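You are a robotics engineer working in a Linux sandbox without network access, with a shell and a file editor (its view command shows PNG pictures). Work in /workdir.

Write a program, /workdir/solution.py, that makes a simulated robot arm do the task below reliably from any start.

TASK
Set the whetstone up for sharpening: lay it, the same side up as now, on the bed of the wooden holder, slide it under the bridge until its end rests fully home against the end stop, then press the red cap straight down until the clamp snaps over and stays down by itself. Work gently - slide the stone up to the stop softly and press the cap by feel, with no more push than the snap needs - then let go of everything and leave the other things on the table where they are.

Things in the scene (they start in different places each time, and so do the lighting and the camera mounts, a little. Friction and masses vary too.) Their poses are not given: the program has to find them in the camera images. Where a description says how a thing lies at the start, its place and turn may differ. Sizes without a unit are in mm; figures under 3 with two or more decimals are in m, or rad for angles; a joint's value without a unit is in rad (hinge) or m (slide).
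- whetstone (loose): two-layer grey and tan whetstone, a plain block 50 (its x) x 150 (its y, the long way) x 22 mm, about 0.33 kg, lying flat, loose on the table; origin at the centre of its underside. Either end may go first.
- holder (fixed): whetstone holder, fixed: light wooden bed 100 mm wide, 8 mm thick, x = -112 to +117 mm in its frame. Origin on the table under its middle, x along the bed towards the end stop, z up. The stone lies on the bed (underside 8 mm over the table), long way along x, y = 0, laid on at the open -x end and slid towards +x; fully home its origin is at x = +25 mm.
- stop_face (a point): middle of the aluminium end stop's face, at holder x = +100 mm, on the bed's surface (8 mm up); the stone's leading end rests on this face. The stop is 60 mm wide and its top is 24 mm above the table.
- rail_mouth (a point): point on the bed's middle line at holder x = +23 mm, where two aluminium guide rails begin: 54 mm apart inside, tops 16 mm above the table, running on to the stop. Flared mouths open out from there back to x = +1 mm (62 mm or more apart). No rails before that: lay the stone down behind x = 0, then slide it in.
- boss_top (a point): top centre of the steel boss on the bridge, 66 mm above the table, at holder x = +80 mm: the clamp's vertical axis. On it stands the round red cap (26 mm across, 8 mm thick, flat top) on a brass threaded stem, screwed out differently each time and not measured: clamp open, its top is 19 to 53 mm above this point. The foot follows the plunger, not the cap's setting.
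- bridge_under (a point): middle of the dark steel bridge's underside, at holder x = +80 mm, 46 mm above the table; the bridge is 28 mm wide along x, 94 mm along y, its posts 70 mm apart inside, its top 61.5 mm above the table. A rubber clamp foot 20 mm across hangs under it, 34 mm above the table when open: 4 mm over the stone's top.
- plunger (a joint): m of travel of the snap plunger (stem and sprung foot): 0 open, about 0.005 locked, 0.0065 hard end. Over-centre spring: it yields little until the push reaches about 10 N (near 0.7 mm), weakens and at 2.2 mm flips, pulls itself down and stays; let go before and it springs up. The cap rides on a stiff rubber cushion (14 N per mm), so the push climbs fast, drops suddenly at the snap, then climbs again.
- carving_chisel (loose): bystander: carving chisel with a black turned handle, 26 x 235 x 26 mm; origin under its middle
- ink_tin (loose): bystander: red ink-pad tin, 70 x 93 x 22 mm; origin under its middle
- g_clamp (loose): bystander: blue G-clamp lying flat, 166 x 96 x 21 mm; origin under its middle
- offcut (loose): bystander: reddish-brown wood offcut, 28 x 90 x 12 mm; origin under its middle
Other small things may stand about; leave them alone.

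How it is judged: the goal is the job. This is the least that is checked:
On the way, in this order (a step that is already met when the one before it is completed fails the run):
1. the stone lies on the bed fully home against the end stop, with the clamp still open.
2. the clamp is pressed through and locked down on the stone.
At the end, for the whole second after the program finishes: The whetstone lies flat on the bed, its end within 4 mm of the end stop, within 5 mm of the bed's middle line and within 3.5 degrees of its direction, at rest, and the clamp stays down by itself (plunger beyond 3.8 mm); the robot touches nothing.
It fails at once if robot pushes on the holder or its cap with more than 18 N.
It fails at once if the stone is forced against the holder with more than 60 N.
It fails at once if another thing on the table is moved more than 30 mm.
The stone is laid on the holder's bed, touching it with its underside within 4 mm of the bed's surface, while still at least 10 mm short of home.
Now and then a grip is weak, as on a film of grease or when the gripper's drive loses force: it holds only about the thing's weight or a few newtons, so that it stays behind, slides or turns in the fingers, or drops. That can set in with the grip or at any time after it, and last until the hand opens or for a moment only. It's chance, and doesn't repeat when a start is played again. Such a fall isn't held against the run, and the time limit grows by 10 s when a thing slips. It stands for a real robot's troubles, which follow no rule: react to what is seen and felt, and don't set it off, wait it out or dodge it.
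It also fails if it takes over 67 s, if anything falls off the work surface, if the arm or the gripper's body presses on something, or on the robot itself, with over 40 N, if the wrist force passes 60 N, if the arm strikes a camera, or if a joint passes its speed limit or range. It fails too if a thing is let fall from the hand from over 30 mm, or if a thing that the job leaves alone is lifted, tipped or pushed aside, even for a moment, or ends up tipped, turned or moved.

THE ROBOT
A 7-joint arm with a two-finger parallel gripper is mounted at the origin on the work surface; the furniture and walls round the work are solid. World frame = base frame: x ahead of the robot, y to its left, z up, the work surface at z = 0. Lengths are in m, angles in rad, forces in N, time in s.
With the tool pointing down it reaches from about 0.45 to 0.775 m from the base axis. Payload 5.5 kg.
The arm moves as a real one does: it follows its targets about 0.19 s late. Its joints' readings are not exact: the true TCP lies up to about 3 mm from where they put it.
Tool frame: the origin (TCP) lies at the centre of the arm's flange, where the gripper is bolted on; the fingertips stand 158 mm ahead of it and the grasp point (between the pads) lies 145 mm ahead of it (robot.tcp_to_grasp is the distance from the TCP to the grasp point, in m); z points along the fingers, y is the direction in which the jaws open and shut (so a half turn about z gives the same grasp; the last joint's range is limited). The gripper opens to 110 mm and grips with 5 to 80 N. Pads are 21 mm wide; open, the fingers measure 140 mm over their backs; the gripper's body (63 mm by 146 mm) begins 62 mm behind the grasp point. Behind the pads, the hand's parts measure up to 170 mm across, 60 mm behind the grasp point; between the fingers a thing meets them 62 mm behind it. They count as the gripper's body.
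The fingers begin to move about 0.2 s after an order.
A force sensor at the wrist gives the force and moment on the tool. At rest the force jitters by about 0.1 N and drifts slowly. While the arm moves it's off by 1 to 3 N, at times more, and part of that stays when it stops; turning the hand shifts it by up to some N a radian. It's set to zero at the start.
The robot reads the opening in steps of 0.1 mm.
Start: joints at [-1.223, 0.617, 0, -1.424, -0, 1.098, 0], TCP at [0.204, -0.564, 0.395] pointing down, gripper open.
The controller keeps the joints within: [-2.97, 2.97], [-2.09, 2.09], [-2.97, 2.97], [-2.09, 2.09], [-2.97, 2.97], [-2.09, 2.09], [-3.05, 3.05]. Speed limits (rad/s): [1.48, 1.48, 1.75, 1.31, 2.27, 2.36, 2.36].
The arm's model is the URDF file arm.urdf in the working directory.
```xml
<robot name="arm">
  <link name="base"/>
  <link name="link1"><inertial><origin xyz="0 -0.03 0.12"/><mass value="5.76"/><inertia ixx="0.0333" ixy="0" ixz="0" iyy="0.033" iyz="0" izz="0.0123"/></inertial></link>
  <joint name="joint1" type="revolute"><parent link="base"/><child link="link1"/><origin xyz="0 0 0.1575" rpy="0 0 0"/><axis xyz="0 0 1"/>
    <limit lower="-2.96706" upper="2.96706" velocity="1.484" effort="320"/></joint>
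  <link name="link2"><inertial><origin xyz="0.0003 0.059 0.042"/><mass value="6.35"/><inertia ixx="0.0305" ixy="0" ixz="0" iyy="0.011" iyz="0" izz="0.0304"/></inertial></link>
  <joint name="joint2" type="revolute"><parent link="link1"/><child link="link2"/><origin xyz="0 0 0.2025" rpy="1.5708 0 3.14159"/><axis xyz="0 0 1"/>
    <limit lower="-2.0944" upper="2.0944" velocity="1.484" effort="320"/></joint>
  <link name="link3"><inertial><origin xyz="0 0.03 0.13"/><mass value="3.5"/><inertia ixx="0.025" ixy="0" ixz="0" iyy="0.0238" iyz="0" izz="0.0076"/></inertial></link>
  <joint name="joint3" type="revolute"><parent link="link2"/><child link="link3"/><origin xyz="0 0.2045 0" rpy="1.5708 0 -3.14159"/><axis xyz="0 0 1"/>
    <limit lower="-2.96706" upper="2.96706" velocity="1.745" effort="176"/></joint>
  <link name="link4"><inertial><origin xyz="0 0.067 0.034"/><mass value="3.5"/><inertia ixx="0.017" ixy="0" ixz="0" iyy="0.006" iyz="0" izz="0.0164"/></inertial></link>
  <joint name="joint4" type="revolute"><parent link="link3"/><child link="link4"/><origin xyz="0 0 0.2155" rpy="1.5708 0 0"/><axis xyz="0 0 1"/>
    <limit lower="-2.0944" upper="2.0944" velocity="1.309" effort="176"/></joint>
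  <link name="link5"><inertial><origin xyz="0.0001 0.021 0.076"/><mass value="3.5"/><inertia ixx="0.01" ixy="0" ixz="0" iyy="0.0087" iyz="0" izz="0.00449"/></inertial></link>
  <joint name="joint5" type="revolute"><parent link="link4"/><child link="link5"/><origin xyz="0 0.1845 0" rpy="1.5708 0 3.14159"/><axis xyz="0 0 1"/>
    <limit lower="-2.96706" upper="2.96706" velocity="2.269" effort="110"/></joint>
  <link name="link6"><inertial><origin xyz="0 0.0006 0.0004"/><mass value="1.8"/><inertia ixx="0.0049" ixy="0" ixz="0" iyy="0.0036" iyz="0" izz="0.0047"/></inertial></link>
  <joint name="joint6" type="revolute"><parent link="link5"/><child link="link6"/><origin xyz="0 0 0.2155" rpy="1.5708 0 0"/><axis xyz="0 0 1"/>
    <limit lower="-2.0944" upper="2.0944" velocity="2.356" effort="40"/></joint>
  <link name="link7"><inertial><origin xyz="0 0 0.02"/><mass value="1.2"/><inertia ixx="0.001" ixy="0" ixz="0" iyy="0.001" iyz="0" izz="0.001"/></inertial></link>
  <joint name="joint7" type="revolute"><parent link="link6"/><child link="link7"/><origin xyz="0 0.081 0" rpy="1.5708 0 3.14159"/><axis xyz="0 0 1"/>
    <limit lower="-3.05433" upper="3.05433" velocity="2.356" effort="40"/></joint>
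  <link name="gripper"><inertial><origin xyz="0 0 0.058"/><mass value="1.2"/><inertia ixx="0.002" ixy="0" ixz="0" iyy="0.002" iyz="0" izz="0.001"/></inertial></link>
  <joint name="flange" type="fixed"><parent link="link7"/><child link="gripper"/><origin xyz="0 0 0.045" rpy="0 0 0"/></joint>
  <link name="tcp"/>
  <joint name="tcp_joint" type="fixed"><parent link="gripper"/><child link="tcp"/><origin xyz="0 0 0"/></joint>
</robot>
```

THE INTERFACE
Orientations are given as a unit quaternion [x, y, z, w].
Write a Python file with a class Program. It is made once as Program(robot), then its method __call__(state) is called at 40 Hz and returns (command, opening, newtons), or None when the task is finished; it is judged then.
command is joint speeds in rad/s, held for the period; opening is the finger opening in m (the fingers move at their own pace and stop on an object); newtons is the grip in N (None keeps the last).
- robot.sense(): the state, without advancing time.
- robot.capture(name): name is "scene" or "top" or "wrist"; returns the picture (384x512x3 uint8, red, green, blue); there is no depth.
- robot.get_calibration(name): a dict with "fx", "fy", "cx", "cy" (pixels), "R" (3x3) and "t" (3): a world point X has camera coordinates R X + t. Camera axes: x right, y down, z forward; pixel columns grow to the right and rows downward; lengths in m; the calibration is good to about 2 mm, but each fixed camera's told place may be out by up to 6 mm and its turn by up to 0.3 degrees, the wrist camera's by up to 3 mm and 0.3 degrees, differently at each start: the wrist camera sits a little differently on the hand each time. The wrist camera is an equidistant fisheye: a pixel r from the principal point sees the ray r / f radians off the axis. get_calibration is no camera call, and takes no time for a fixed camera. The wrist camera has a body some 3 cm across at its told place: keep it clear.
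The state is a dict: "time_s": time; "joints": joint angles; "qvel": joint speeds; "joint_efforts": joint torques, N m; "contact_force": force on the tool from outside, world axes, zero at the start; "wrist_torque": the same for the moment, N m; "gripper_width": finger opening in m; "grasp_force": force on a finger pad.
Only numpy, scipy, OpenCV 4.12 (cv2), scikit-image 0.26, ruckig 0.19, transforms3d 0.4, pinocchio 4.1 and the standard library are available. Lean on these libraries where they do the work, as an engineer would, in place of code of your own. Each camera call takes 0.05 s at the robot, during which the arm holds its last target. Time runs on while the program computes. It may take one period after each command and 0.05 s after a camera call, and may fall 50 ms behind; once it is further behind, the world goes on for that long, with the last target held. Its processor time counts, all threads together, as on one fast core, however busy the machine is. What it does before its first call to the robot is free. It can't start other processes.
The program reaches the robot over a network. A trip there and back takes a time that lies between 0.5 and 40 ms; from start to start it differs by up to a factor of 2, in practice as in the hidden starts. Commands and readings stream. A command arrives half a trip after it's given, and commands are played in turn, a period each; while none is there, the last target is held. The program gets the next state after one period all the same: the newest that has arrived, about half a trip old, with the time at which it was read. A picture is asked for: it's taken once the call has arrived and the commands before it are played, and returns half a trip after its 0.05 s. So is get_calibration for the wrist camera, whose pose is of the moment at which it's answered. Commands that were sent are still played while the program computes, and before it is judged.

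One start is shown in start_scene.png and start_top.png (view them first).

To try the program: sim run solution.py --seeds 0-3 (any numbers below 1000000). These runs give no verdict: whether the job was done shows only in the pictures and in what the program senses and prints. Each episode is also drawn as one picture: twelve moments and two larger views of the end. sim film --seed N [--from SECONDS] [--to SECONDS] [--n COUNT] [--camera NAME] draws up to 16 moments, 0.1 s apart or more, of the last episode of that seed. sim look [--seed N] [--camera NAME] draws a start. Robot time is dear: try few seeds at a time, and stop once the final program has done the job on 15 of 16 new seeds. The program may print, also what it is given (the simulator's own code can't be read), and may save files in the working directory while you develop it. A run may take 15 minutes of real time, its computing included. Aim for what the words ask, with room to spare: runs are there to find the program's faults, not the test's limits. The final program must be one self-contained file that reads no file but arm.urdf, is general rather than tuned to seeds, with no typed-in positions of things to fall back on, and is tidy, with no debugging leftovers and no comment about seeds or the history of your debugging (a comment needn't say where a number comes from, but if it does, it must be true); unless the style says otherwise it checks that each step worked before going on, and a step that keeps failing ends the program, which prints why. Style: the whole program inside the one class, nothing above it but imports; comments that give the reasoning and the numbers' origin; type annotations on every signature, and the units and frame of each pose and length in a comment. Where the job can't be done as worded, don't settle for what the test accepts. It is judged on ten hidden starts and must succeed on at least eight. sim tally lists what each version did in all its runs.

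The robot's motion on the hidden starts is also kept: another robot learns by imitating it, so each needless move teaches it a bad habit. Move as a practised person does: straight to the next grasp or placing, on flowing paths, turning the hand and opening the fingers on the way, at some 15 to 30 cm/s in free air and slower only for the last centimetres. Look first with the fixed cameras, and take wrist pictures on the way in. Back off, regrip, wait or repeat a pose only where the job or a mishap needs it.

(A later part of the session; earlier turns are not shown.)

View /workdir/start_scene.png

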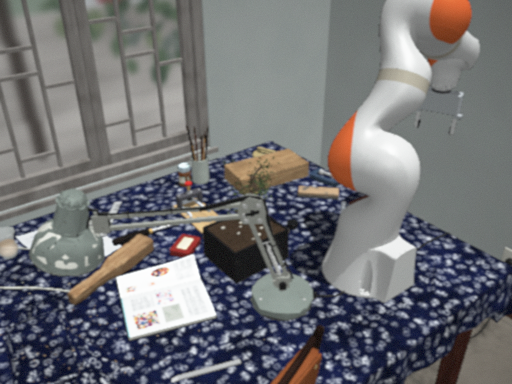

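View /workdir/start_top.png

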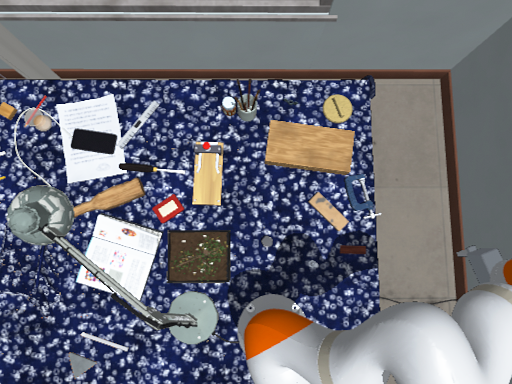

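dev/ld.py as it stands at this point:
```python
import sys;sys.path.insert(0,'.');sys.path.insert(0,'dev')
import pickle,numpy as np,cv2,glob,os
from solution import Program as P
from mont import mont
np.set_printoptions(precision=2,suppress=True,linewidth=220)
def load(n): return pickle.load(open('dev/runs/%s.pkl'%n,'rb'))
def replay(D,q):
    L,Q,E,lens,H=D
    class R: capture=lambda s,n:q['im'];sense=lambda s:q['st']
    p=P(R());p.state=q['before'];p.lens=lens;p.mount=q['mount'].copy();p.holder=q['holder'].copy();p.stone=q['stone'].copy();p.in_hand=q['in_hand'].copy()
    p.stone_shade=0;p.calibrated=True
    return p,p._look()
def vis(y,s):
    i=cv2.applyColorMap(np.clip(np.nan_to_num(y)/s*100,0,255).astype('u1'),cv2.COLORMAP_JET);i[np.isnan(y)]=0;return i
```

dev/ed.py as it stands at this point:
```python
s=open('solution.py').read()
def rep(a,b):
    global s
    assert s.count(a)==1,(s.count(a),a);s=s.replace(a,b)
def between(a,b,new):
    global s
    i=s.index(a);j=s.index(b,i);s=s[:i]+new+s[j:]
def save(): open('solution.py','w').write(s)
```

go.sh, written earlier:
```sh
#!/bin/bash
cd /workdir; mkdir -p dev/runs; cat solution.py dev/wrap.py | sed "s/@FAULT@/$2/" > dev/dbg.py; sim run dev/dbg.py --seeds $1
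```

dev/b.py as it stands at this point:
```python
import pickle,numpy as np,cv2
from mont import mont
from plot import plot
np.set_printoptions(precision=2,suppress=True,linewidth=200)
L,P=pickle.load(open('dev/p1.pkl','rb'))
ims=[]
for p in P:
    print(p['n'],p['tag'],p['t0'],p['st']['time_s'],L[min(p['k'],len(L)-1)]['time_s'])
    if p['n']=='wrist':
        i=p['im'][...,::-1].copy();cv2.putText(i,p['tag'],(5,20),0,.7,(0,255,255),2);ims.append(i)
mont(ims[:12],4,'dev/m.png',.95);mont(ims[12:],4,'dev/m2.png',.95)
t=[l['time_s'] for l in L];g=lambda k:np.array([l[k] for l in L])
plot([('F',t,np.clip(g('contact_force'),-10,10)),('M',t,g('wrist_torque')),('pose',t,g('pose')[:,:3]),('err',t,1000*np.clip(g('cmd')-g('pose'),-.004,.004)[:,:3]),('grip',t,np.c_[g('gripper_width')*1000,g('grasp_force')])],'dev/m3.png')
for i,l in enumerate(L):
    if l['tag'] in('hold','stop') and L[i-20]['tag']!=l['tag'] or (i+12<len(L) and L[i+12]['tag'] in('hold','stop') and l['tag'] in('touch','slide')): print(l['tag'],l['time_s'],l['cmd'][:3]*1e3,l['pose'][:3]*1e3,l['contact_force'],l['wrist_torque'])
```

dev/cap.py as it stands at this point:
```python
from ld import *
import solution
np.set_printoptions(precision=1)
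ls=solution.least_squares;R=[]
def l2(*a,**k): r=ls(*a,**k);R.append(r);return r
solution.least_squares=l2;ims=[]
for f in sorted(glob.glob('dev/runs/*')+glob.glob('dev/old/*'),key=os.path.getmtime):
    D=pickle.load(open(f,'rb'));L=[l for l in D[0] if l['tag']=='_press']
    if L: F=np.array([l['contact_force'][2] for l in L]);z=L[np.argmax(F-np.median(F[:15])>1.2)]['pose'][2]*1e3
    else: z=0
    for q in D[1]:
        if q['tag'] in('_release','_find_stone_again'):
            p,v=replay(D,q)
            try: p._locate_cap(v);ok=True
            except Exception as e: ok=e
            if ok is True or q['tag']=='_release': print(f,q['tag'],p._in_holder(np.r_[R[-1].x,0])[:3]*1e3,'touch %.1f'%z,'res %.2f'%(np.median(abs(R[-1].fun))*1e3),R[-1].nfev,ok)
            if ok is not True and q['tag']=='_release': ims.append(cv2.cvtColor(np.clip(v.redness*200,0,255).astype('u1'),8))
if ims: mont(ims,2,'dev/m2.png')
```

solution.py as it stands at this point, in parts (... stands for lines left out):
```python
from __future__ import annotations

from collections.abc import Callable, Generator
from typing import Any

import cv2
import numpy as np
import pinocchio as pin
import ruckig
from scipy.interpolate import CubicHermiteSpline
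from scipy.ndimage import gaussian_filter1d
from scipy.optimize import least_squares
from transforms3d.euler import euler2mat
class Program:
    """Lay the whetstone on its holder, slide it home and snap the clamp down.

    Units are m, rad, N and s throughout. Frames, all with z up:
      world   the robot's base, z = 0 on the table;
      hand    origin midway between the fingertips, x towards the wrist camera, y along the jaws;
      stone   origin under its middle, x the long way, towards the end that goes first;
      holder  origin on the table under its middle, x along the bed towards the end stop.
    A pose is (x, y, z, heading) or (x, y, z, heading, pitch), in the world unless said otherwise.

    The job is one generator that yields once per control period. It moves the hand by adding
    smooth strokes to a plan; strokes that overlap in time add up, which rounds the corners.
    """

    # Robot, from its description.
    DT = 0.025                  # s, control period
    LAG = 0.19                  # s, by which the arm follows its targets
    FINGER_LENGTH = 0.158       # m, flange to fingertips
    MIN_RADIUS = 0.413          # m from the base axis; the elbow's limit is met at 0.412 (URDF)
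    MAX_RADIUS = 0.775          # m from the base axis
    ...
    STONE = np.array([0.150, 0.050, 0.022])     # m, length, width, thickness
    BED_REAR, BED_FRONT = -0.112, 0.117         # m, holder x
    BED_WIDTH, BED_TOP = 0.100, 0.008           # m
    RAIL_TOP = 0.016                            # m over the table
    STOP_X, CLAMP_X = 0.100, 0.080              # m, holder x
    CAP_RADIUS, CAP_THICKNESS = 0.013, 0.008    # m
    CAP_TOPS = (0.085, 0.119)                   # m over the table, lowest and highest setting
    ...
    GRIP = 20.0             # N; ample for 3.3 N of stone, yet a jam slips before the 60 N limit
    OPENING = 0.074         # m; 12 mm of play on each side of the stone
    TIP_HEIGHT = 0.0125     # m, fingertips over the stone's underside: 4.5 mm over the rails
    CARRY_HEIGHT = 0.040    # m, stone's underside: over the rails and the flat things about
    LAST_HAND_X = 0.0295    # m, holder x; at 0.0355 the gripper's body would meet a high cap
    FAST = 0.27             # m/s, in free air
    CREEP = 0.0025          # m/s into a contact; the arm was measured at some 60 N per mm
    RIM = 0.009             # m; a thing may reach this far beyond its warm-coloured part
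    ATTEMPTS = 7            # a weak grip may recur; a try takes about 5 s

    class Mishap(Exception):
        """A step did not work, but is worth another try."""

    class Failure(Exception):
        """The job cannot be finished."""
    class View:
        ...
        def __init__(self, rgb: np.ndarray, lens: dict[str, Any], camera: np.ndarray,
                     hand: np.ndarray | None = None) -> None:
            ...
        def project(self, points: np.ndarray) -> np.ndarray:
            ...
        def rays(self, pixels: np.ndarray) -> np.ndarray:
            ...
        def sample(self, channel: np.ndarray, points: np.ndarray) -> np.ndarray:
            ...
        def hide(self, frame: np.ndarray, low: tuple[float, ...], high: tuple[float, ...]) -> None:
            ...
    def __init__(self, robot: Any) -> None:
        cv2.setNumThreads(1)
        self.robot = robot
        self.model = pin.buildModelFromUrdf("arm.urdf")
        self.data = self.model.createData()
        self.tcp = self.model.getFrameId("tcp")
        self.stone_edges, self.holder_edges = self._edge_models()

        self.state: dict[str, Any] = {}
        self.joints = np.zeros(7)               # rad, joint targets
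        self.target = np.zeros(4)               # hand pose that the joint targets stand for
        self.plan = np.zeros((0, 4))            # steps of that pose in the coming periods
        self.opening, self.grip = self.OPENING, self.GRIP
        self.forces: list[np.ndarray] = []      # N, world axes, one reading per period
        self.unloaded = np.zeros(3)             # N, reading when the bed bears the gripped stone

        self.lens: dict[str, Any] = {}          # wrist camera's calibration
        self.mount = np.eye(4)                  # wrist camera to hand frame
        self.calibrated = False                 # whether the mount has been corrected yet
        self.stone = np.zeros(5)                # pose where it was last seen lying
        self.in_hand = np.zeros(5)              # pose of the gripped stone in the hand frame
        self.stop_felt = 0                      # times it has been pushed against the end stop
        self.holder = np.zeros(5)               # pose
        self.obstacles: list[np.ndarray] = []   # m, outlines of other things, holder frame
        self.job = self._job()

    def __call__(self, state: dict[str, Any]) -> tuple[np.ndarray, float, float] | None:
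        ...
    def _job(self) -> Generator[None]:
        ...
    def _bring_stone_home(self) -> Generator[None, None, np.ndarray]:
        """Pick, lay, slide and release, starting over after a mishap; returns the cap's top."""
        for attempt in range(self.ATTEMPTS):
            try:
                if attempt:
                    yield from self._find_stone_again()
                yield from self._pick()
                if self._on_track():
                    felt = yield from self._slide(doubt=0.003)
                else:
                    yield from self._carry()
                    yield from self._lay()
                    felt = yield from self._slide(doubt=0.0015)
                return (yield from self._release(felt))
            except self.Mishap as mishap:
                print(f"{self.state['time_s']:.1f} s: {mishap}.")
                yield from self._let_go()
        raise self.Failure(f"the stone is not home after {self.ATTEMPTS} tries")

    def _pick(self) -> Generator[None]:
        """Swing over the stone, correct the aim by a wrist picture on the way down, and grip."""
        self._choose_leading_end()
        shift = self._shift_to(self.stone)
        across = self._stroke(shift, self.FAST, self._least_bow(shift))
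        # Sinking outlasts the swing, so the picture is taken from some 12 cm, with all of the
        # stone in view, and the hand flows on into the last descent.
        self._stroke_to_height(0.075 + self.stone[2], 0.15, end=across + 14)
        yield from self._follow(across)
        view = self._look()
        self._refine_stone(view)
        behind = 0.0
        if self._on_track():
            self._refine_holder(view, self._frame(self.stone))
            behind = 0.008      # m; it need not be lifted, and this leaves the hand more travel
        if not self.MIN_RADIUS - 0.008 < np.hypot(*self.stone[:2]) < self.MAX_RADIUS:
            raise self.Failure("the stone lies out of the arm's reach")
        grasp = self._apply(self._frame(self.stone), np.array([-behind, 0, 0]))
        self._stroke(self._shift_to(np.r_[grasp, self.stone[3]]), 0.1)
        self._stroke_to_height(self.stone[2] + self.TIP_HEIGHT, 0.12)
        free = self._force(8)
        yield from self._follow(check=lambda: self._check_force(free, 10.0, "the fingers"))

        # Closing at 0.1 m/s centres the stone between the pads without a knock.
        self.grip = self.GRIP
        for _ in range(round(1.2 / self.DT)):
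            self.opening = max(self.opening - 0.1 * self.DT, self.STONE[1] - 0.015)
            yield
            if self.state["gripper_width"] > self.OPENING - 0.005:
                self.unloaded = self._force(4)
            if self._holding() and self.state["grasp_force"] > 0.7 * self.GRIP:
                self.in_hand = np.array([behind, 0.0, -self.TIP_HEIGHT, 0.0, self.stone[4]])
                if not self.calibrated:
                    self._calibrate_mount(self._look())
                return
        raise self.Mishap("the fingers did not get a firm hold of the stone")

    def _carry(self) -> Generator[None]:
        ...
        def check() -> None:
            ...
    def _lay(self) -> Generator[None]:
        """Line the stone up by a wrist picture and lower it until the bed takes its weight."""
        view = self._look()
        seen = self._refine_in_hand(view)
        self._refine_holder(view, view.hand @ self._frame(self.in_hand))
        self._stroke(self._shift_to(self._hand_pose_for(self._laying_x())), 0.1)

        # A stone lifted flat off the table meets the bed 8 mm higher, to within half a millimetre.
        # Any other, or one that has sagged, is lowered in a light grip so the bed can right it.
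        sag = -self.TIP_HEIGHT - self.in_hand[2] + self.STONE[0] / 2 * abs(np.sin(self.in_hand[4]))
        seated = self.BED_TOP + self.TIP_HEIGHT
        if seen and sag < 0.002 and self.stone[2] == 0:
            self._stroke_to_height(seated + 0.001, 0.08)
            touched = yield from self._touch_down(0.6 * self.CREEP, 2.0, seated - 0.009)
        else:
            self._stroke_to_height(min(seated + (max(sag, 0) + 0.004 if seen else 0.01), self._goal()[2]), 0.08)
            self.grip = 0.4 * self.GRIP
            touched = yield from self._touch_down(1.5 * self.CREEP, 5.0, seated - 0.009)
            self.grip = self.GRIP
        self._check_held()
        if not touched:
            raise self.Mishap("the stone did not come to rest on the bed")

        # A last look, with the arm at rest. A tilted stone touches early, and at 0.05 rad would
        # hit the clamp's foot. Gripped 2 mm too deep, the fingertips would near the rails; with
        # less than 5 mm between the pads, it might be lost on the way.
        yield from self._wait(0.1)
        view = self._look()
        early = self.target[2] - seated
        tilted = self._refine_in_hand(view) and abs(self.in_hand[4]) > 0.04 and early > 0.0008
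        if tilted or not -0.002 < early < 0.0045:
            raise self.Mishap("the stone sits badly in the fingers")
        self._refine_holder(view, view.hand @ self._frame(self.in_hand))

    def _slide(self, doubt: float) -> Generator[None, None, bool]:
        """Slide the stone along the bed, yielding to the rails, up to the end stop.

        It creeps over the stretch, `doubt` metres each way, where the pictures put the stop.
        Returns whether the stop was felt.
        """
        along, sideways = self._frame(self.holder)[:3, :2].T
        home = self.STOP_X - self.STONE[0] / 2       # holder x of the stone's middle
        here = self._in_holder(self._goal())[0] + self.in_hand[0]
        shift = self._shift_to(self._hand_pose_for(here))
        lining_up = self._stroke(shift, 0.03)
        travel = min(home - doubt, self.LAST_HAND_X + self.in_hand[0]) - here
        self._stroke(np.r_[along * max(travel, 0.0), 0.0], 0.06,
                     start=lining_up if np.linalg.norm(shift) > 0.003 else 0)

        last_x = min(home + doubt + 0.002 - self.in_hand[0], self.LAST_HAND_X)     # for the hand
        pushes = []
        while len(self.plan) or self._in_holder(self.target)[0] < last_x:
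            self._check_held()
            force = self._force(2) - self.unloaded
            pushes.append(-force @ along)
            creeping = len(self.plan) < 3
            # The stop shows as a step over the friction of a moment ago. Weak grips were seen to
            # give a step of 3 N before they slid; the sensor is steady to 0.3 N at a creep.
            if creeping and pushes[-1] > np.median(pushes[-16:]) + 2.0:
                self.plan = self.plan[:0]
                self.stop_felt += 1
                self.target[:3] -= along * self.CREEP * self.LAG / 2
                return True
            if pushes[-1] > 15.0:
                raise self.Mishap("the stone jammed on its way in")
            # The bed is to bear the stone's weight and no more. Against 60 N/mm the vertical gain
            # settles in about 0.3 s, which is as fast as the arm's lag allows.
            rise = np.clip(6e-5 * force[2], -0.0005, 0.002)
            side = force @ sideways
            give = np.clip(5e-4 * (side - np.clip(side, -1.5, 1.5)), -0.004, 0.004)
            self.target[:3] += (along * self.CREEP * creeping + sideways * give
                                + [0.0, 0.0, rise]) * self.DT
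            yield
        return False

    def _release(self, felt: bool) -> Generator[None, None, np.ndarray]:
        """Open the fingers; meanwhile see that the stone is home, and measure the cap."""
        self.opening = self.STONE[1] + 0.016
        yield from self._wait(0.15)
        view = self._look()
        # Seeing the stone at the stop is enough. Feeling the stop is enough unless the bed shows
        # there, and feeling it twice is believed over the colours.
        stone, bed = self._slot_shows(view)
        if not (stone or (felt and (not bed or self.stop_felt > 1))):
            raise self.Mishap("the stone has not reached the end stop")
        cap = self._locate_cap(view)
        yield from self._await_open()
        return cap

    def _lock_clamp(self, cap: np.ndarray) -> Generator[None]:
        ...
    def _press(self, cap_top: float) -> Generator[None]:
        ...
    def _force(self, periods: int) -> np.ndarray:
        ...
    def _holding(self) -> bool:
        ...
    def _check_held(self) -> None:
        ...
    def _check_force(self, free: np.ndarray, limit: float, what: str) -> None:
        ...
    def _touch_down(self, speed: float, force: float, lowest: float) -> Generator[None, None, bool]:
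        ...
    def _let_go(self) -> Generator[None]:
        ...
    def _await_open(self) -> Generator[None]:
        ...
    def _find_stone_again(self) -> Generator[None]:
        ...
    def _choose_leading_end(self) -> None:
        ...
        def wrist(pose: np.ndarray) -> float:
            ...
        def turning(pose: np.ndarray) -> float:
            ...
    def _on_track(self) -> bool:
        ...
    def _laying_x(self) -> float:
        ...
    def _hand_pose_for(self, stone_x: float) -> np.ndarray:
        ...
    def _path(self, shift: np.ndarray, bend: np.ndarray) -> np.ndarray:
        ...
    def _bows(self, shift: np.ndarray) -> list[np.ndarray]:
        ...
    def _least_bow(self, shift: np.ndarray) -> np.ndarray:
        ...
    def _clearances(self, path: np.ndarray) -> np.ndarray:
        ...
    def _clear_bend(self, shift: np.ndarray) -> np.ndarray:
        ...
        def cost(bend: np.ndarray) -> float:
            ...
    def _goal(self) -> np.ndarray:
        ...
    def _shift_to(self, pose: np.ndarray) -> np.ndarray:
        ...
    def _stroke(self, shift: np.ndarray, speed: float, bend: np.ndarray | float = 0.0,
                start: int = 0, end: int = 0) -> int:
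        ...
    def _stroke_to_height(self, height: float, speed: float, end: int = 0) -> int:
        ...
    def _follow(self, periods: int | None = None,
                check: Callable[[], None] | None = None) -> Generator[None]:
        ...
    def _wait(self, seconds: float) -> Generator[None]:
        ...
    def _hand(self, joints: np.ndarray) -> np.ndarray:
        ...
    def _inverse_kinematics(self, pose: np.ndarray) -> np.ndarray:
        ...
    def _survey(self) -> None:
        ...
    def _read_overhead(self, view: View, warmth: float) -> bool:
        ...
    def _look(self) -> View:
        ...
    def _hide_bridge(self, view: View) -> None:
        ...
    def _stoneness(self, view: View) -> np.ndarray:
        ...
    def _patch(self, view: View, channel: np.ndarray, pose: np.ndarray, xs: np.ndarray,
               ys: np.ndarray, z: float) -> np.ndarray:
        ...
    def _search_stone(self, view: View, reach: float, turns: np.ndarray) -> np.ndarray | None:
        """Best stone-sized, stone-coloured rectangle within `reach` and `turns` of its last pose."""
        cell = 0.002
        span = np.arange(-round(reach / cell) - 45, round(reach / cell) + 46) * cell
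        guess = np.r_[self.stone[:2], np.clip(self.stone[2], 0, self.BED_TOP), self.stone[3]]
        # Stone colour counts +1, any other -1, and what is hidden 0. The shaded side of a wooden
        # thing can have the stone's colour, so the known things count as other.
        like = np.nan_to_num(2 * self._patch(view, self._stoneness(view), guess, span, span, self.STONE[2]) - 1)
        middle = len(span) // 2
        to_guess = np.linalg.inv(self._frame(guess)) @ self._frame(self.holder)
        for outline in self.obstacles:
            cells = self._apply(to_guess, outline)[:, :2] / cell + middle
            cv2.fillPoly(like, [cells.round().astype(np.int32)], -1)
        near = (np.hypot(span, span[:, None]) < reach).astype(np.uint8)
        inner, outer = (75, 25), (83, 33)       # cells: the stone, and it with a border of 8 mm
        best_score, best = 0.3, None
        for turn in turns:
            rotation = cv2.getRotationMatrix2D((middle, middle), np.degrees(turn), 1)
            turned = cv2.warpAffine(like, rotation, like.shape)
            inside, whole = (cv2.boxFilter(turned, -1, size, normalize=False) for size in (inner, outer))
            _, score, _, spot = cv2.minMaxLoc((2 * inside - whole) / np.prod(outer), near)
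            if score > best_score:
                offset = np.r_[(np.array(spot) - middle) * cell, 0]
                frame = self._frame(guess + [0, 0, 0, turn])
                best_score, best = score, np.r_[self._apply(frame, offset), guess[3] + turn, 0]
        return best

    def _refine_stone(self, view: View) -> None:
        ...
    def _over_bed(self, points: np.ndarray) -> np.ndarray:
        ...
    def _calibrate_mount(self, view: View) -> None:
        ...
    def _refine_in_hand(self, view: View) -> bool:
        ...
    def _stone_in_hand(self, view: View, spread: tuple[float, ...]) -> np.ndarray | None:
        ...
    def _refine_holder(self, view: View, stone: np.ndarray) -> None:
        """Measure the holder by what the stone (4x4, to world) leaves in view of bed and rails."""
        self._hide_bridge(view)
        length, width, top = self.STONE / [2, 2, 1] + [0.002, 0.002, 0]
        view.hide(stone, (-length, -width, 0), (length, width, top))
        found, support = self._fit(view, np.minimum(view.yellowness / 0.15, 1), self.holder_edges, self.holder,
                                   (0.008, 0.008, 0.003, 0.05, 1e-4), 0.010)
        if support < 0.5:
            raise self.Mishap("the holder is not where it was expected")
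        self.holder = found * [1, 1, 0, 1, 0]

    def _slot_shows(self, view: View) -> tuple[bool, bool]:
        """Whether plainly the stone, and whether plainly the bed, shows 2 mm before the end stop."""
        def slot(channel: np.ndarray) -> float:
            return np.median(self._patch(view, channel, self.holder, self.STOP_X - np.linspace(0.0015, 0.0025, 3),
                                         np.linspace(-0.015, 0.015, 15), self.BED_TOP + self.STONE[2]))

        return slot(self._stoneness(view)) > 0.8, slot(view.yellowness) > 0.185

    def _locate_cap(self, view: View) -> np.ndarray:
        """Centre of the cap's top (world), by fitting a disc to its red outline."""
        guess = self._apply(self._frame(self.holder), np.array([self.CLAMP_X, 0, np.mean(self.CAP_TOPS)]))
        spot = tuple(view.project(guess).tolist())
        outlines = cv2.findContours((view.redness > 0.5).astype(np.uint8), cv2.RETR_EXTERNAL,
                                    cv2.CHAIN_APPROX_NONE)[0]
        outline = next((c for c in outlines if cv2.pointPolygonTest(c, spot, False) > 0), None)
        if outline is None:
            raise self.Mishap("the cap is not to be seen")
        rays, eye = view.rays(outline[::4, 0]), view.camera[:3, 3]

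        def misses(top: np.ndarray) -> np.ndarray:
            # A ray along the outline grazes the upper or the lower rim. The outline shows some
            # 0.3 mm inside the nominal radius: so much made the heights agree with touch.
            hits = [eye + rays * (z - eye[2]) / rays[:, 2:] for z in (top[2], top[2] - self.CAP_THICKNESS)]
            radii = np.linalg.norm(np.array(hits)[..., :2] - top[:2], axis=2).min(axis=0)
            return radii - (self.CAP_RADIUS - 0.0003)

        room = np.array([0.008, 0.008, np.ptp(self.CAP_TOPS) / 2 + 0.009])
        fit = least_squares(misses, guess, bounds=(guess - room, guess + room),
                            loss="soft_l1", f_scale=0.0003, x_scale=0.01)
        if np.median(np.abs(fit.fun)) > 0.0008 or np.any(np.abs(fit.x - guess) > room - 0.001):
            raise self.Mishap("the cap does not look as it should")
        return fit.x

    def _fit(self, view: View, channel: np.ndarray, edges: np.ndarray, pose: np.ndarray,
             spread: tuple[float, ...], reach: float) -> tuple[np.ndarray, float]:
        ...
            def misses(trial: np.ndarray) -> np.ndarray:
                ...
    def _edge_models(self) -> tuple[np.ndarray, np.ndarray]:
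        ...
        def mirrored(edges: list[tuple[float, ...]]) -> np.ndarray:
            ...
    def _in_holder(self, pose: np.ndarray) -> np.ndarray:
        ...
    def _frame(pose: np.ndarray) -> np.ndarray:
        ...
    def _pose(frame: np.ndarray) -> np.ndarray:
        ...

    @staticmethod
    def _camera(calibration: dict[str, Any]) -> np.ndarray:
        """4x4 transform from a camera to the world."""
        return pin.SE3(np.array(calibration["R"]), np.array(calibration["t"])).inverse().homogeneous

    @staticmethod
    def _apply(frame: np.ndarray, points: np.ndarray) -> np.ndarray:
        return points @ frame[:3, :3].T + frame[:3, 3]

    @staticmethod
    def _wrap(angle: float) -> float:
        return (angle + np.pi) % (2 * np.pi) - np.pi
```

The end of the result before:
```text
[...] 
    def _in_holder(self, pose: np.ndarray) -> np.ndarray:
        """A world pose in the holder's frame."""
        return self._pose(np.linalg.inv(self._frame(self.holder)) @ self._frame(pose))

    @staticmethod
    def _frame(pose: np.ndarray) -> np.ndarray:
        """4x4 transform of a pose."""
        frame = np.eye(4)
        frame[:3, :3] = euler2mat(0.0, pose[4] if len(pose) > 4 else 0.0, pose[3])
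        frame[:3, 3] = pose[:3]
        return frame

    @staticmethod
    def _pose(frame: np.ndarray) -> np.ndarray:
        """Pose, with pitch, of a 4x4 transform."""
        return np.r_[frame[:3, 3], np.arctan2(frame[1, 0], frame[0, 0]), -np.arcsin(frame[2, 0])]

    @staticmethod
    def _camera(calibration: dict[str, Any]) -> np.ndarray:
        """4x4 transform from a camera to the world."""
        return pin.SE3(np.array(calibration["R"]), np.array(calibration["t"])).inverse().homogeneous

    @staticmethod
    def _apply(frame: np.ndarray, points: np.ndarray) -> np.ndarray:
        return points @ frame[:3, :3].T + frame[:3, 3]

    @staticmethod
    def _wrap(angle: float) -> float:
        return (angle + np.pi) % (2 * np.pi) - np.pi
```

```bash
cd /workdir; python - <<'E'
import sys;sys.path.insert(0,'dev')
from ld import *
ims=[]
for n in('0.5683_0.1503','0.5702_0.2167','0.4782_0.2609'):
    ims+=[q['im'][20:170,130:400,::-1].copy() for q in load(n)[1] if q['tag']=='_release']
mont(ims,4,'dev/m2.png',1.7)
E
sed -n '/def _lock_clamp/,/def _hide_bridge/p' solution.py
```

View /workdir/dev/m2.png

```text
    def _lock_clamp(self, cap: np.ndarray) -> Generator[None]:
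        """Arc up and over to the cap's top centre (world), shutting the fingers, and press it."""
        rise = self._stroke_to_height(cap[2] + 0.016, 0.2)
        # Started this late, the stroke across brings the fingers to the cap once they are over it.
        across = self._stroke(self._shift_to(np.r_[cap, self.target[3]]), 0.15, start=rise - 16)
        self._stroke_to_height(cap[2] + 0.004, 0.06, end=across + 8)
        while self.target[2] < self.BED_TOP + self.STONE[2] + 0.012:
            yield
        self.opening = 0.001
        yield from self._follow(len(self.plan) - 2)

        for _ in range(2):
            try:
                yield from self._press(cap[2])
                return
            except self.Mishap as mishap:
                print(f"{self.state['time_s']:.1f} s: {mishap}.")
                self._stroke_to_height(cap[2] + 0.004, 0.06)
                yield from self._follow()
                yield from self._wait(self.LAG)
        raise self.Failure("the clamp does not lock")

    def _press(self, cap_top: float) -> Generator[None]:
        """Push straight down until the cap runs away from the fingers (`cap_top`: world z)."""
        start = len(self.forces)
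        touch, peak = None, 0.0     # world z of the fingertips at the first touch; greatest push
        while self.target[2] > cap_top - 0.010:
            height = self._hand(self.state["joints"])[2, 3]
            if touch is None:
                free = np.median(self.forces[start - 6:], axis=0)[2]
            push = self._force(2)[2] - free
            peak = max(peak, push)
            if touch is None and push > 1.5:
                touch = height
            # The snap's force varies, so it is known by its course: the push rises and falls away.
            # An open plunger would follow the fingers with its spring's force, so no push with the
            # fingers past the 2.2 mm flip means that it is down by itself.
            if touch is not None and push < 0.8:
                if peak < 2.5:
                    touch, peak = None, 0.0     # only the sensor's jitter
                elif touch - height > 0.0022:
                    return
            # The snap needs up to about 10 N, and the holder may be pushed with 18 N.
            if push > 13.5:
                self.target[2] = height + 0.001
                raise self.Mishap("the cap does not yield")
            self.target[2] -= (0.005 if touch is None else 0.003) * self.DT
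            yield
        raise self.Mishap("no snap was felt")

    # ------------------------------------------------------------------ contact and recovery

    def _force(self, periods: int) -> np.ndarray:
        """Mean force on the hand over the last periods (N, world axes)."""
        return np.mean(self.forces[-periods:], axis=0)

    def _holding(self) -> bool:
        return abs(self.state["gripper_width"] - self.STONE[1]) < 0.004

    def _check_held(self) -> None:
        if not self._holding():
            self.stone = self._pose(self._hand(self.state["joints"]))
            raise self.Mishap("the stone slipped out of the fingers")

    def _check_force(self, free: np.ndarray, limit: float, what: str) -> None:
        if np.linalg.norm(self._force(2) - free) > limit:
            raise self.Mishap(f"{what} met something")

    def _touch_down(self, speed: float, force: float, lowest: float) -> Generator[None, None, bool]:
        """Play out the plan and creep on down until `force` bears the held stone up.

        False if it is lost first, or if the fingertips get down to `lowest` (world z).
        """
        start = len(self.forces) - 4
        while self.target[2] > lowest and self._holding():
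            hanging = np.median(self.forces[start:][-80:], axis=0)
            creeping = len(self.plan) < 3
            # Until the arm has slowed down the sensor may be some 3 N out.
            if self._force(1)[2] - hanging[2] > force + (0.0 if creeping else 3.0):
                # Taking back the target's lead over the arm stops the push from building up.
                self.target = self._goal()
                self.plan = self.plan[:0]
                self.target[2] = self._hand(self.state["joints"])[2, 3]
                self.unloaded = hanging + [0.0, 0.0, 2.5]       # most of the stone's 3.3 N
                return True
            self.target[2] -= speed * self.DT * creeping
            yield
        return False

    def _let_go(self) -> Generator[None]:
        """After a mishap: stop, set the stone down if it is still in the air, and open."""
        if np.linalg.norm(self._force(2)) > 10.0:
            self.plan = self.plan[:0]
            self.target = self._pose(self._hand(self.state["joints"]))[:4]
        elif len(self.plan):
            self.plan = self.plan[0] * np.linspace(1, 0, 8)[:, None]
        held = self._holding()
        if held:
            yield from self._follow()
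            if self.target[2] > self.BED_TOP + self.TIP_HEIGHT + 0.01:
                self.grip = 0.4 * self.GRIP
                yield from self._touch_down(0.012, 5.0, self.TIP_HEIGHT)
            self.stone = self._pose(self._hand(self.state["joints"]))
        self.opening = self.OPENING
        if held:
            yield from self._await_open()

    def _await_open(self) -> Generator[None]:
        for _ in range(round(1.5 / self.DT)):
            if self.state["gripper_width"] > self.STONE[1] + 0.008:
                return
            yield
        raise self.Failure("the fingers do not open")

    def _find_stone_again(self) -> Generator[None]:
        """Rise over the place where the stone was last known to be and search a wrist picture."""
        for height in (0.11, 0.19):
            rise = self._stroke_to_height(height, 0.2)
            self._stroke(self._shift_to(np.r_[self.stone[:3], self._goal()[3]]), 0.2, start=rise // 2)
            yield from self._follow()
            view = self._look()
            self._hide_bridge(view)
            found = self._search_stone(view, height, np.radians(np.arange(-90, 90, 4)))
            if found is not None:
                self.stone = found
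                return
        raise self.Failure("the stone is not to be seen")

    # ------------------------------------------------------------------ planning

    def _choose_leading_end(self) -> None:
        """Point the stone's x towards the end that costs the wrist the least turning."""
        def wrist(pose: np.ndarray) -> float:
            return self._wrap(pose[3] - np.arctan2(pose[1], pose[0]))

        def turning(pose: np.ndarray) -> float:
            return abs(wrist(pose) - wrist(self.target)) + abs(wrist(self.holder) - wrist(pose))

        reversed_stone = self.stone * [1, 1, 1, 1, -1] + [0, 0, 0, np.pi, 0]
        self.stone = min(self.stone, reversed_stone, key=turning)

    def _on_track(self) -> bool:
        """Whether the stone already lies on the bed so that it can be slid in."""
        x, y, _, heading, pitch = self._in_holder(self.stone)
        end_x, end_y = x + self.STONE[0] / 2, y + self.STONE[0] / 2 * heading
        if x < self.BED_REAR + 0.015 or abs(y) > 0.008 or abs(heading) > 0.07:
            return False
        # Between the rails it has 2 mm of play; further to the side it must be lying on one.
        return end_x > self.CLAMP_X - 0.02 or (abs(pitch) < 0.05 and (end_x < 0.01 or abs(end_y) < 0.003))

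    def _laying_x(self) -> float:
        """Holder x for the stone's middle when it is laid down.

        The leading end belongs behind the rails' mouths, at x < 0, and the stone then overhangs
        the bed by 4 cm. Where something stands that close behind the bed, the stone goes forward
        into the mouths, only as far as is needed to keep 5 mm from it.
        """
        x, y, _ = np.vstack(self.obstacles).T
        behind = x[(np.abs(y) < self.STONE[1] / 2 + 0.02) & (x < self.BED_REAR)]
        rear_end = np.max(behind + self.RIM + 0.005, initial=-self.STONE[0] - 0.003)
        return min(rear_end, self.BED_REAR) + self.STONE[0] / 2

    def _hand_pose_for(self, stone_x: float) -> np.ndarray:
        """Hand pose that puts the gripped stone's middle on the bed's line at holder `stone_x`."""
        place = self._apply(self._frame(self.holder), np.array([stone_x - self.in_hand[0], 0, 0]))
        return np.r_[place, self.holder[3]]

    def _path(self, shift: np.ndarray, bend: np.ndarray) -> np.ndarray:
        """Hand poses along a stroke from the present goal."""
        s = np.linspace(0, 1, 21)[:, None]
        return self._goal() + s * shift + 4 * s * (1 - s) * bend

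    def _bows(self, shift: np.ndarray) -> list[np.ndarray]:
        """Bends away from the base, smallest first, with which a stroke stays within reach."""
        middle = self._goal()[:2] + shift[:2] / 2
        bows = [np.r_[middle / np.linalg.norm(middle) * size, 0, 0]
                for size in np.arange(0, 0.065, 0.01)]
        return [bow for bow in bows if np.hypot(*self._path(shift, bow)[1:-1, :2].T).min()
                > self.MIN_RADIUS] or bows[-1:]

    def _least_bow(self, shift: np.ndarray) -> np.ndarray:
        return self._bows(shift)[0]

    def _clearances(self, path: np.ndarray) -> np.ndarray:
        """Gap (m) from the carried stone to the nearest obstacle, for each hand pose."""
        points = self._apply(self._frame(self.holder), np.vstack(self.obstacles))
        points = points[np.linalg.norm(points[:, :2] - path[len(path) // 2, :2], axis=1) < 0.36]
        offsets = points[:, 0] + 1j * points[:, 1] - (path[:, :1] + 1j * path[:, 1:2])
        local = offsets * np.exp(-1j * path[:, 3:])
        gaps = np.maximum(np.abs(local.real) - self.STONE[0] / 2,
                          np.abs(local.imag) - self.STONE[1] / 2)
        return np.min(gaps, axis=1, initial=1.0) - self.RIM

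    def _clear_bend(self, shift: np.ndarray) -> np.ndarray:
        """The slightest bow, with the turn made early or late, that gives the stone 15 mm of room."""
        def cost(bend: np.ndarray) -> float:
            shortfall = np.maximum(0.015 - self._clearances(self._path(shift, bend)), 0)
            return np.sum(shortfall ** 2) + 0.01 * np.sum((bend * [1, 1, 1, 0.03]) ** 2)

        return min((bow + [0, 0, 0, early * shift[3]] for bow in self._bows(shift)
                    for early in (0.0, -0.2, 0.2)), key=cost)

    # ------------------------------------------------------------------ motion

    def _goal(self) -> np.ndarray:
        """Hand pose at the end of the plan."""
        return self.target + self.plan.sum(axis=0)

    def _shift_to(self, pose: np.ndarray) -> np.ndarray:
        """Level shift and turn from the goal to a pose, kept outside the arm's inner limit."""
        goal = self._goal()
        place = pose[:2] * max(1.0, self.MIN_RADIUS / np.hypot(*pose[:2]))
        # Headings are unwrapped about the direction from the base, the middle of the wrist's range.
        outward = np.arctan2(place[1], place[0])
        return np.r_[place - goal[:2], 0.0, outward + self._wrap(pose[3] - outward) - goal[3]]

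    def _stroke(self, shift: np.ndarray, speed: float, bend: np.ndarray | float = 0.0,
                start: int = 0, end: int = 0) -> int:
        """Add a jerk-limited change of the hand pose to the plan, offset by `bend` at its middle.

        It begins `start` periods from now, or later so as to last until `end`. Returns the number
        of periods from now to its end.
        """
        before = self._goal()
        swing = np.arctan2(before[1] + shift[1], before[0] + shift[0]) - np.arctan2(before[1], before[0])
        # Counting the wrist's turn at 0.2 m/rad keeps it near 1.4 rad/s on a fast stroke.
        length = max(np.linalg.norm(shift[:3]), 0.2 * abs(shift[3] - swing), 1e-5)
        limits = ruckig.InputParameter(1)
        limits.current_position, limits.target_position = [0.0], [length]
        limits.max_velocity, limits.max_acceleration, limits.max_jerk = [speed], [0.8], [3.5]
        profile = ruckig.Trajectory(1)
        ruckig.Ruckig(1).calculate(limits, profile)
        count = int(np.ceil(profile.duration / self.DT))
        s = np.array([profile.at_time(t)[0] for t in np.linspace(0, profile.duration, count + 1)]) / length
        start = max(start, end - count, 0)
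        self.plan = np.pad(self.plan, ((0, max(start + count - len(self.plan), 0)), (0, 0)))
        self.plan[start:start + count] += np.diff(s * shift + 4 * s * (1 - s) * bend, axis=0)
        return start + count

    def _stroke_to_height(self, height: float, speed: float, end: int = 0) -> int:
        return self._stroke(np.array([0, 0, height - self._goal()[2], 0]), speed, end=end)

    def _follow(self, periods: int | None = None,
                check: Callable[[], None] | None = None) -> Generator[None]:
        """Play the plan, or its first `periods`, calling `check` each period."""
        for _ in range(len(self.plan) if periods is None else periods):
            if check:
                check()
            yield

    def _wait(self, seconds: float) -> Generator[None]:
        yield from self._follow(round(seconds / self.DT))

    def _hand(self, joints: np.ndarray) -> np.ndarray:
        """Hand frame (4x4, to world) for joint angles."""
        pin.framesForwardKinematics(self.model, self.data, np.asarray(joints))
        tool_to_hand = np.diag([-1.0, 1.0, -1.0, 1.0])
        tool_to_hand[2, 3] = self.FINGER_LENGTH
        return self.data.oMf[self.tcp].homogeneous @ tool_to_hand

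    def _inverse_kinematics(self, pose: np.ndarray) -> np.ndarray:
        """Joint angles for a hand pose, by Newton steps; joint 3 is held, to keep the elbow up."""
        wanted, joints, moved = self._frame(pose), self.joints.copy(), [0, 1, 3, 4, 5, 6]
        for _ in range(2):
            hand = self._hand(joints)
            flange_error = ((wanted - hand) @ [0, 0, self.FINGER_LENGTH, 1])[:3]
            error = np.r_[flange_error, pin.log3(wanted[:3, :3] @ hand[:3, :3].T)]
            jacobian = pin.computeFrameJacobian(self.model, self.data, joints, self.tcp,
                                                pin.LOCAL_WORLD_ALIGNED)
            joints[moved] += np.linalg.solve(jacobian[:, moved], error)
        limit = self.model.upperPositionLimit - 0.006
        return np.clip(joints, -limit, limit)

    # ------------------------------------------------------------------ vision

    def _survey(self) -> None:
        """Find the stone, the holder and their neighbours in the overhead picture."""
        self.lens = self.robot.get_calibration("wrist")
        self.mount = np.linalg.inv(self._hand(self.joints)) @ self._camera(self.lens)
        lens = self.robot.get_calibration("top")
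        for _ in range(self.ATTEMPTS):
            view = self.View(self.robot.capture("top"), lens, self._camera(lens))
            # Wood and stone are warm, the cloth and its white flowers are not; other thresholds
            # allow for a tinted light.
            if any(self._read_overhead(view, warmth) for warmth in (0.15, 0.25, 0.07, 0.35)):
                return
        raise self.Failure("the overhead picture does not show both the stone and the holder")

    def _read_overhead(self, view: View, warmth: float) -> bool:
        """Tell the warm patches within the arm's reach apart by their sizes."""
        cell = 0.002
        xs, ys = np.arange(0.2, 0.9, cell), np.arange(-0.7, 0.7, cell)
        grid = np.stack(np.broadcast_arrays(xs, ys[:, None], 0.015), -1)
        warm = (view.sample(view.warmth, grid) > warmth).astype(np.uint8)
        warm = cv2.morphologyEx(warm, cv2.MORPH_OPEN, np.ones((3, 3), np.uint8))
        outlines = [grid[c[:, 0, 1], c[:, 0, 0]] for c in
                    cv2.findContours(warm, cv2.RETR_EXTERNAL, cv2.CHAIN_APPROX_NONE)[0] if len(c) > 40]
        stones, holders = [], []
        for outline in outlines:
            middle, (length, width), degrees = cv2.minAreaRect(outline[:, :2].astype(np.float32))
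            if length < width:
                length, width, degrees = width, length, degrees + 90
            stones.append((abs(length - self.STONE[0]) + 2 * abs(width - self.STONE[1]),
                           np.r_[middle, 0, np.radians(degrees), 0]))
            # The bridge may cut the bed's patch short, so the holder is measured from its open
            # end, and known by the red cap at the other.
            if abs(width - self.BED_WIDTH) < 0.012 and 0.15 < length < 0.25:
                for heading in np.radians([degrees, degrees + 180]):
                    forward = np.array([np.cos(heading), np.sin(heading)])
                    origin = middle - forward * (length / 2 + self.BED_REAR)
                    cap = np.r_[origin + forward * self.CLAMP_X, np.mean(self.CAP_TOPS)]
                    holders.append((view.sample(view.redness, cap[None, None]).item(),
                                    np.r_[origin, 0, heading, 0]))
        misfit, stone = min(stones, key=lambda entry: entry[0], default=(np.inf, None))
        redness, holder = max(holders, key=lambda entry: entry[0], default=(0.0, None))
        if not (misfit < 0.02 and redness > 0.55):
            return False
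        self.stone, self.holder = stone, holder

        others = [outline[::2] for outline, (_, pose) in zip(outlines, stones) if pose is not stone]
        others = [self._apply(np.linalg.inv(self._frame(holder)), outline) for outline in others]
        self.obstacles = [outline for outline in others if not self._over_bed(outline.mean(axis=0))]
        bridge = np.linspace([self.CLAMP_X - 0.014, -0.047, 0], [self.CLAMP_X - 0.014, 0.047, 0], 10)
        self.obstacles.append(bridge)
        return True

    def _look(self) -> View:
        """A wrist picture with the hand's own parts blanked out."""
        before = self.state
        rgb = self.robot.capture("wrist")
        self.state = self.robot.sense()
        # The picture is taken at the start of the call's 0.05 s, the new reading at its end.
        motion = CubicHermiteSpline(*([reading[key] for reading in (before, self.state)]
                                      for key in ("time_s", "joints", "qvel")))
        hand = self._hand(motion(self.state["time_s"] - 0.05))
        view = self.View(rgb, self.lens, hand @ self.mount, hand)
        # The gripper's grey body fills the bottom rows and serves as the white balance. Cutting
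        # off below grey wipes out the cloth's pattern.
        yellowness = np.maximum(view.yellowness - np.median(view.yellowness[-25:, ::4]), 0)
        # Where red saturates ahead of green, wood and stone were seen to read a fifth too yellow.
        excess = np.interp(np.arange(256), (170, 210, 232, 245), (1.0, 1.2, 1.2, 1.0))
        view.yellowness = yellowness / excess.astype(np.float32)[view.brightness]
        gap = self.state["gripper_width"] / 2
        for side in (-1, 1):
            view.hide(hand, (-0.014, side * (gap - 0.003), -0.003), (0.014, side * (gap + 0.02), 0.08))
        for y in np.arange(-0.09, 0.08, 0.03):      # in slices, as the fisheye bends the body's edge
            view.hide(hand, (-0.032, y, 0.084), (0.032, y + 0.03, 0.12))
        return view

    def _hide_bridge(self, view: View) -> None:
```

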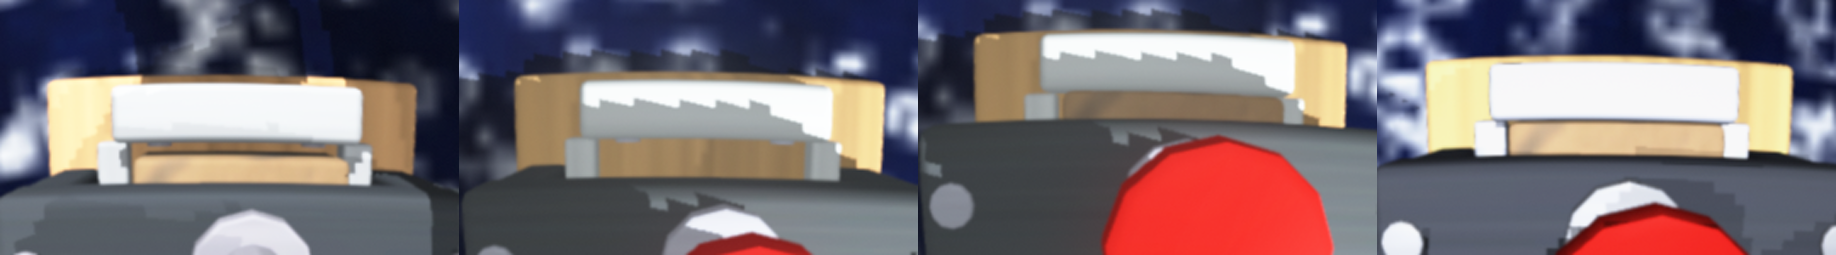

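```bash
cd /workdir; cat > dev/ed10.py <<'E'
from ed import *
rep("        self.stop_felt = 0                      # times it has been pushed against the end stop\n","        self.slides = 0                         # times it has been slid towards the end stop\n")
rep("                self.stop_felt += 1\n","")
between("        # Seeing the stone at the stop is enough.","            raise self.Mishap(\"the stone has not",'''        # The picture can miss a gap of 3 mm, so at first the stop must be felt and no bed may show
        # before it. A stone gripped again may be touching the stop from the start, and give no step.
        stone, bed = self._slot_shows(view)
        self.slides += 1
        if not ((felt and not bed) if self.slides == 1 else (felt or stone)):
''')
rep("self._touch_down(1.5 * self.CREEP, 5.0","self._touch_down(self.CREEP, 5.0")
rep("from typing import Any","from functools import partial\nfrom operator import itemgetter\nfrom typing import Any")
rep('check=lambda: self._check_force(free, 10.0, "the fingers"))','check=partial(self._check_force, free, 10.0, "the fingers"))')
import ed
ed.s=ed.s.replace("key=lambda entry: entry[0]","key=itemgetter(0)")
rep("self._least_bow(shift))","self._bows(shift)[0])")
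between("    def _least_bow","    def _clearances","")
rep('''            self._stroke_to_height(min(seated + (max(sag, 0) + 0.004 if seen else 0.01), self._goal()[2]), 0.08)
''','''            margin = max(sag, 0.0) + 0.004 if seen else 0.010
            self._stroke_to_height(min(seated + margin, self._goal()[2]), 0.08)
''')
rep('''        like = np.nan_to_num(2 * self._patch(view, self._stoneness(view), guess, span, span, self.STONE[2]) - 1)
''','''        like = self._patch(view, self._stoneness(view), guess, span, span, self.STONE[2])
        like = np.nan_to_num(2 * like - 1)
''')
rep('''        found, support = self._fit(view, np.minimum(view.yellowness / 0.15, 1), self.holder_edges, self.holder,
''','''        wood = np.minimum(view.yellowness / 0.15, 1)
        found, support = self._fit(view, wood, self.holder_edges, self.holder,
''')
between("        def slot(channel","        return slot(",'''        xs = self.STOP_X - np.linspace(0.0015, 0.0025, 3)       # m, holder frame
        ys = np.linspace(-0.015, 0.015, 15)

        def slot(channel: np.ndarray) -> float:
            return np.median(self._patch(view, channel, self.holder, xs, ys, self.BED_TOP + self.STONE[2]))

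''')
rep('''    def _holding(self) -> bool:
''','''    def _holding(self) -> bool:
        """Whether the fingers stand at the stone's width; without it they shut 15 mm further."""
''')
rep('''    def _check_held(self) -> None:
''','''    def _check_held(self) -> None:
        """Raise if the stone is gone, noting the place where it was lost."""
''')
rep('''what: str) -> None:
''','''what: str) -> None:
        """Raise if the force is more than `limit` from its reading in `free` air (N)."""
''')
rep('''        False if it is lost first, or if the fingertips get down to `lowest` (world z).''','''        `speed` is in m/s, `force` in N. False if the stone is lost first, or if the fingertips
        get down to `lowest` (m, world z).''')
rep("(`cap_top`: world z)","(`cap_top`: m, world z)")
rep('''    def _await_open(self) -> Generator[None]:
''','''    def _await_open(self) -> Generator[None]:
        """Wait until the fingers are 4 mm clear of the stone on each side."""
''')
rep('''        for height in (0.11, 0.19):
''','''        for height in (0.11, 0.19):     # m, of the fingertips; about as wide a circle is in view
''')
rep('''end: int = 0) -> int:
        return self._stroke(np''','''end: int = 0) -> int:
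        """A vertical stroke that brings the goal to `height` (m, world z of the fingertips)."""
        return self._stroke(np''')
rep('''        It begins `start` periods from now, or later so as to last until `end`. Returns the number
        of periods from now to its end.''','''        `shift` and `bend` are in m and rad along the world's axes, `speed` is in m/s. It begins
        `start` periods from now, or later so as to last until `end`. Returns the number of periods
        from now to its end.''')
rep("[speed], [0.8], [3.5]","[speed], [0.8], [3.5]   # m, s")
rep('''rectangle within `reach` and `turns` of its last pose."""
        cell = 0.002
''','''rectangle within `reach` (m) of the stone's last pose.

        `turns` are the changes of heading to try (rad). Returns its world pose, or None.
        """
        cell = 0.002        # m
''')
rep('''        cell = 0.002
        xs, ys = np.arange(0.2, 0.9, cell), np.arange(-0.7, 0.7, cell)
''','''        cell = 0.002        # m; the map is laid in the world, between the bed's and the stone's tops
        xs, ys = np.arange(0.2, 0.9, cell), np.arange(-0.7, 0.7, cell)
''')
rep('''        bridge = np.linspace(''','''        # The near side of the bridge, 28 by 94 mm, is in the way of a carried stone too.
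        bridge = np.linspace(''')
rep('''        gap = self.state["gripper_width"] / 2
''','''        gap = self.state["gripper_width"] / 2       # m; the boxes below are in the hand frame
''')
rep('''    def _apply(frame: np.ndarray, points: np.ndarray) -> np.ndarray:
''','''    def _apply(frame: np.ndarray, points: np.ndarray) -> np.ndarray:
        """Points (m) moved by a 4x4 transform."""
''')
rep('''"""Holder x for the stone's middle''','''"""Holder x (m) for the stone's middle''')
rep("Centre of the cap's top (world)","Centre of the cap's top (m, world)")
rep("top centre (world)","top centre (m, world)")
rep('''starting over after a mishap; returns the cap's top."""''','''starting over after a mishap; returns the cap's top (m, world)."""''')
rep('''see that the stone is home, and measure the cap."""''','''see that the stone is home, and find the cap's top (m, world)."""''')
rep("    A pose is (x, y, z, heading) or (x, y, z, heading, pitch), in the world unless said otherwise.\n","    A pose is (x, y, z, heading) or (x, y, z, heading, pitch), in the world unless said otherwise.\n    Heights are in m over the table; a bare whole number in a stroke's timing counts periods.\n")
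rep("a try takes about 5 s","a further try takes 4 to 9 s")
save()
E
python dev/ed10.py; awk 'length>110{print FILENAME": "FNR": "length}' solution.py; python -c "import solution"; dev/go.sh 25 _slide,1.9,3,0.052,20; sim run solution.py --seeds 100-103
```

```text
seed 25: ran (21.46 s)
  peaks (forces smoothed over 0.04 s; joint_speed as a share of its limit): {'wrist_N': 31.05, 'joint_speed': 0.43}
  printed:
    11.7 s: the stone has not reached the end stop.
    Done: the stone is home and the clamp is locked.
    log 0.5683_0.1503
seed 25 drawn, picture: /workdir/pics/film_21_25.png
1 run
seed 100: ran (20.03 s)
  peaks (forces smoothed over 0.04 s; joint_speed as a share of its limit): {'wrist_N': 6.79, 'joint_speed': 0.42}
  printed:
    4.8 s: the stone slipped out of the fingers.
    Done: the stone is home and the clamp is locked.
seed 101: ran (16.18 s)
  peaks (forces smoothed over 0.04 s; joint_speed as a share of its limit): {'wrist_N': 6.67, 'joint_speed': 0.4}
  printed:
    Done: the stone is home and the clamp is locked.
seed 102: ran (16.47 s)
  peaks (forces smoothed over 0.04 s; joint_speed as a share of its limit): {'wrist_N': 7.23, 'joint_speed': 0.43}
  printed:
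    Done: the stone is home and the clamp is locked.
seed 103: ran (16.46 s)
  peaks (forces smoothed over 0.04 s; joint_speed as a share of its limit): {'wrist_N': 7.06, 'joint_speed': 0.43}
  printed:
    Done: the stone is home and the clamp is locked.
seed 100 drawn, picture: /workdir/pics/film_25_100.png
seed 101 drawn, picture: /workdir/pics/film_25_101.png
seed 102 drawn, picture: /workdir/pics/film_25_102.png
seed 103 drawn, picture: /workdir/pics/film_25_103.png
4 run
```

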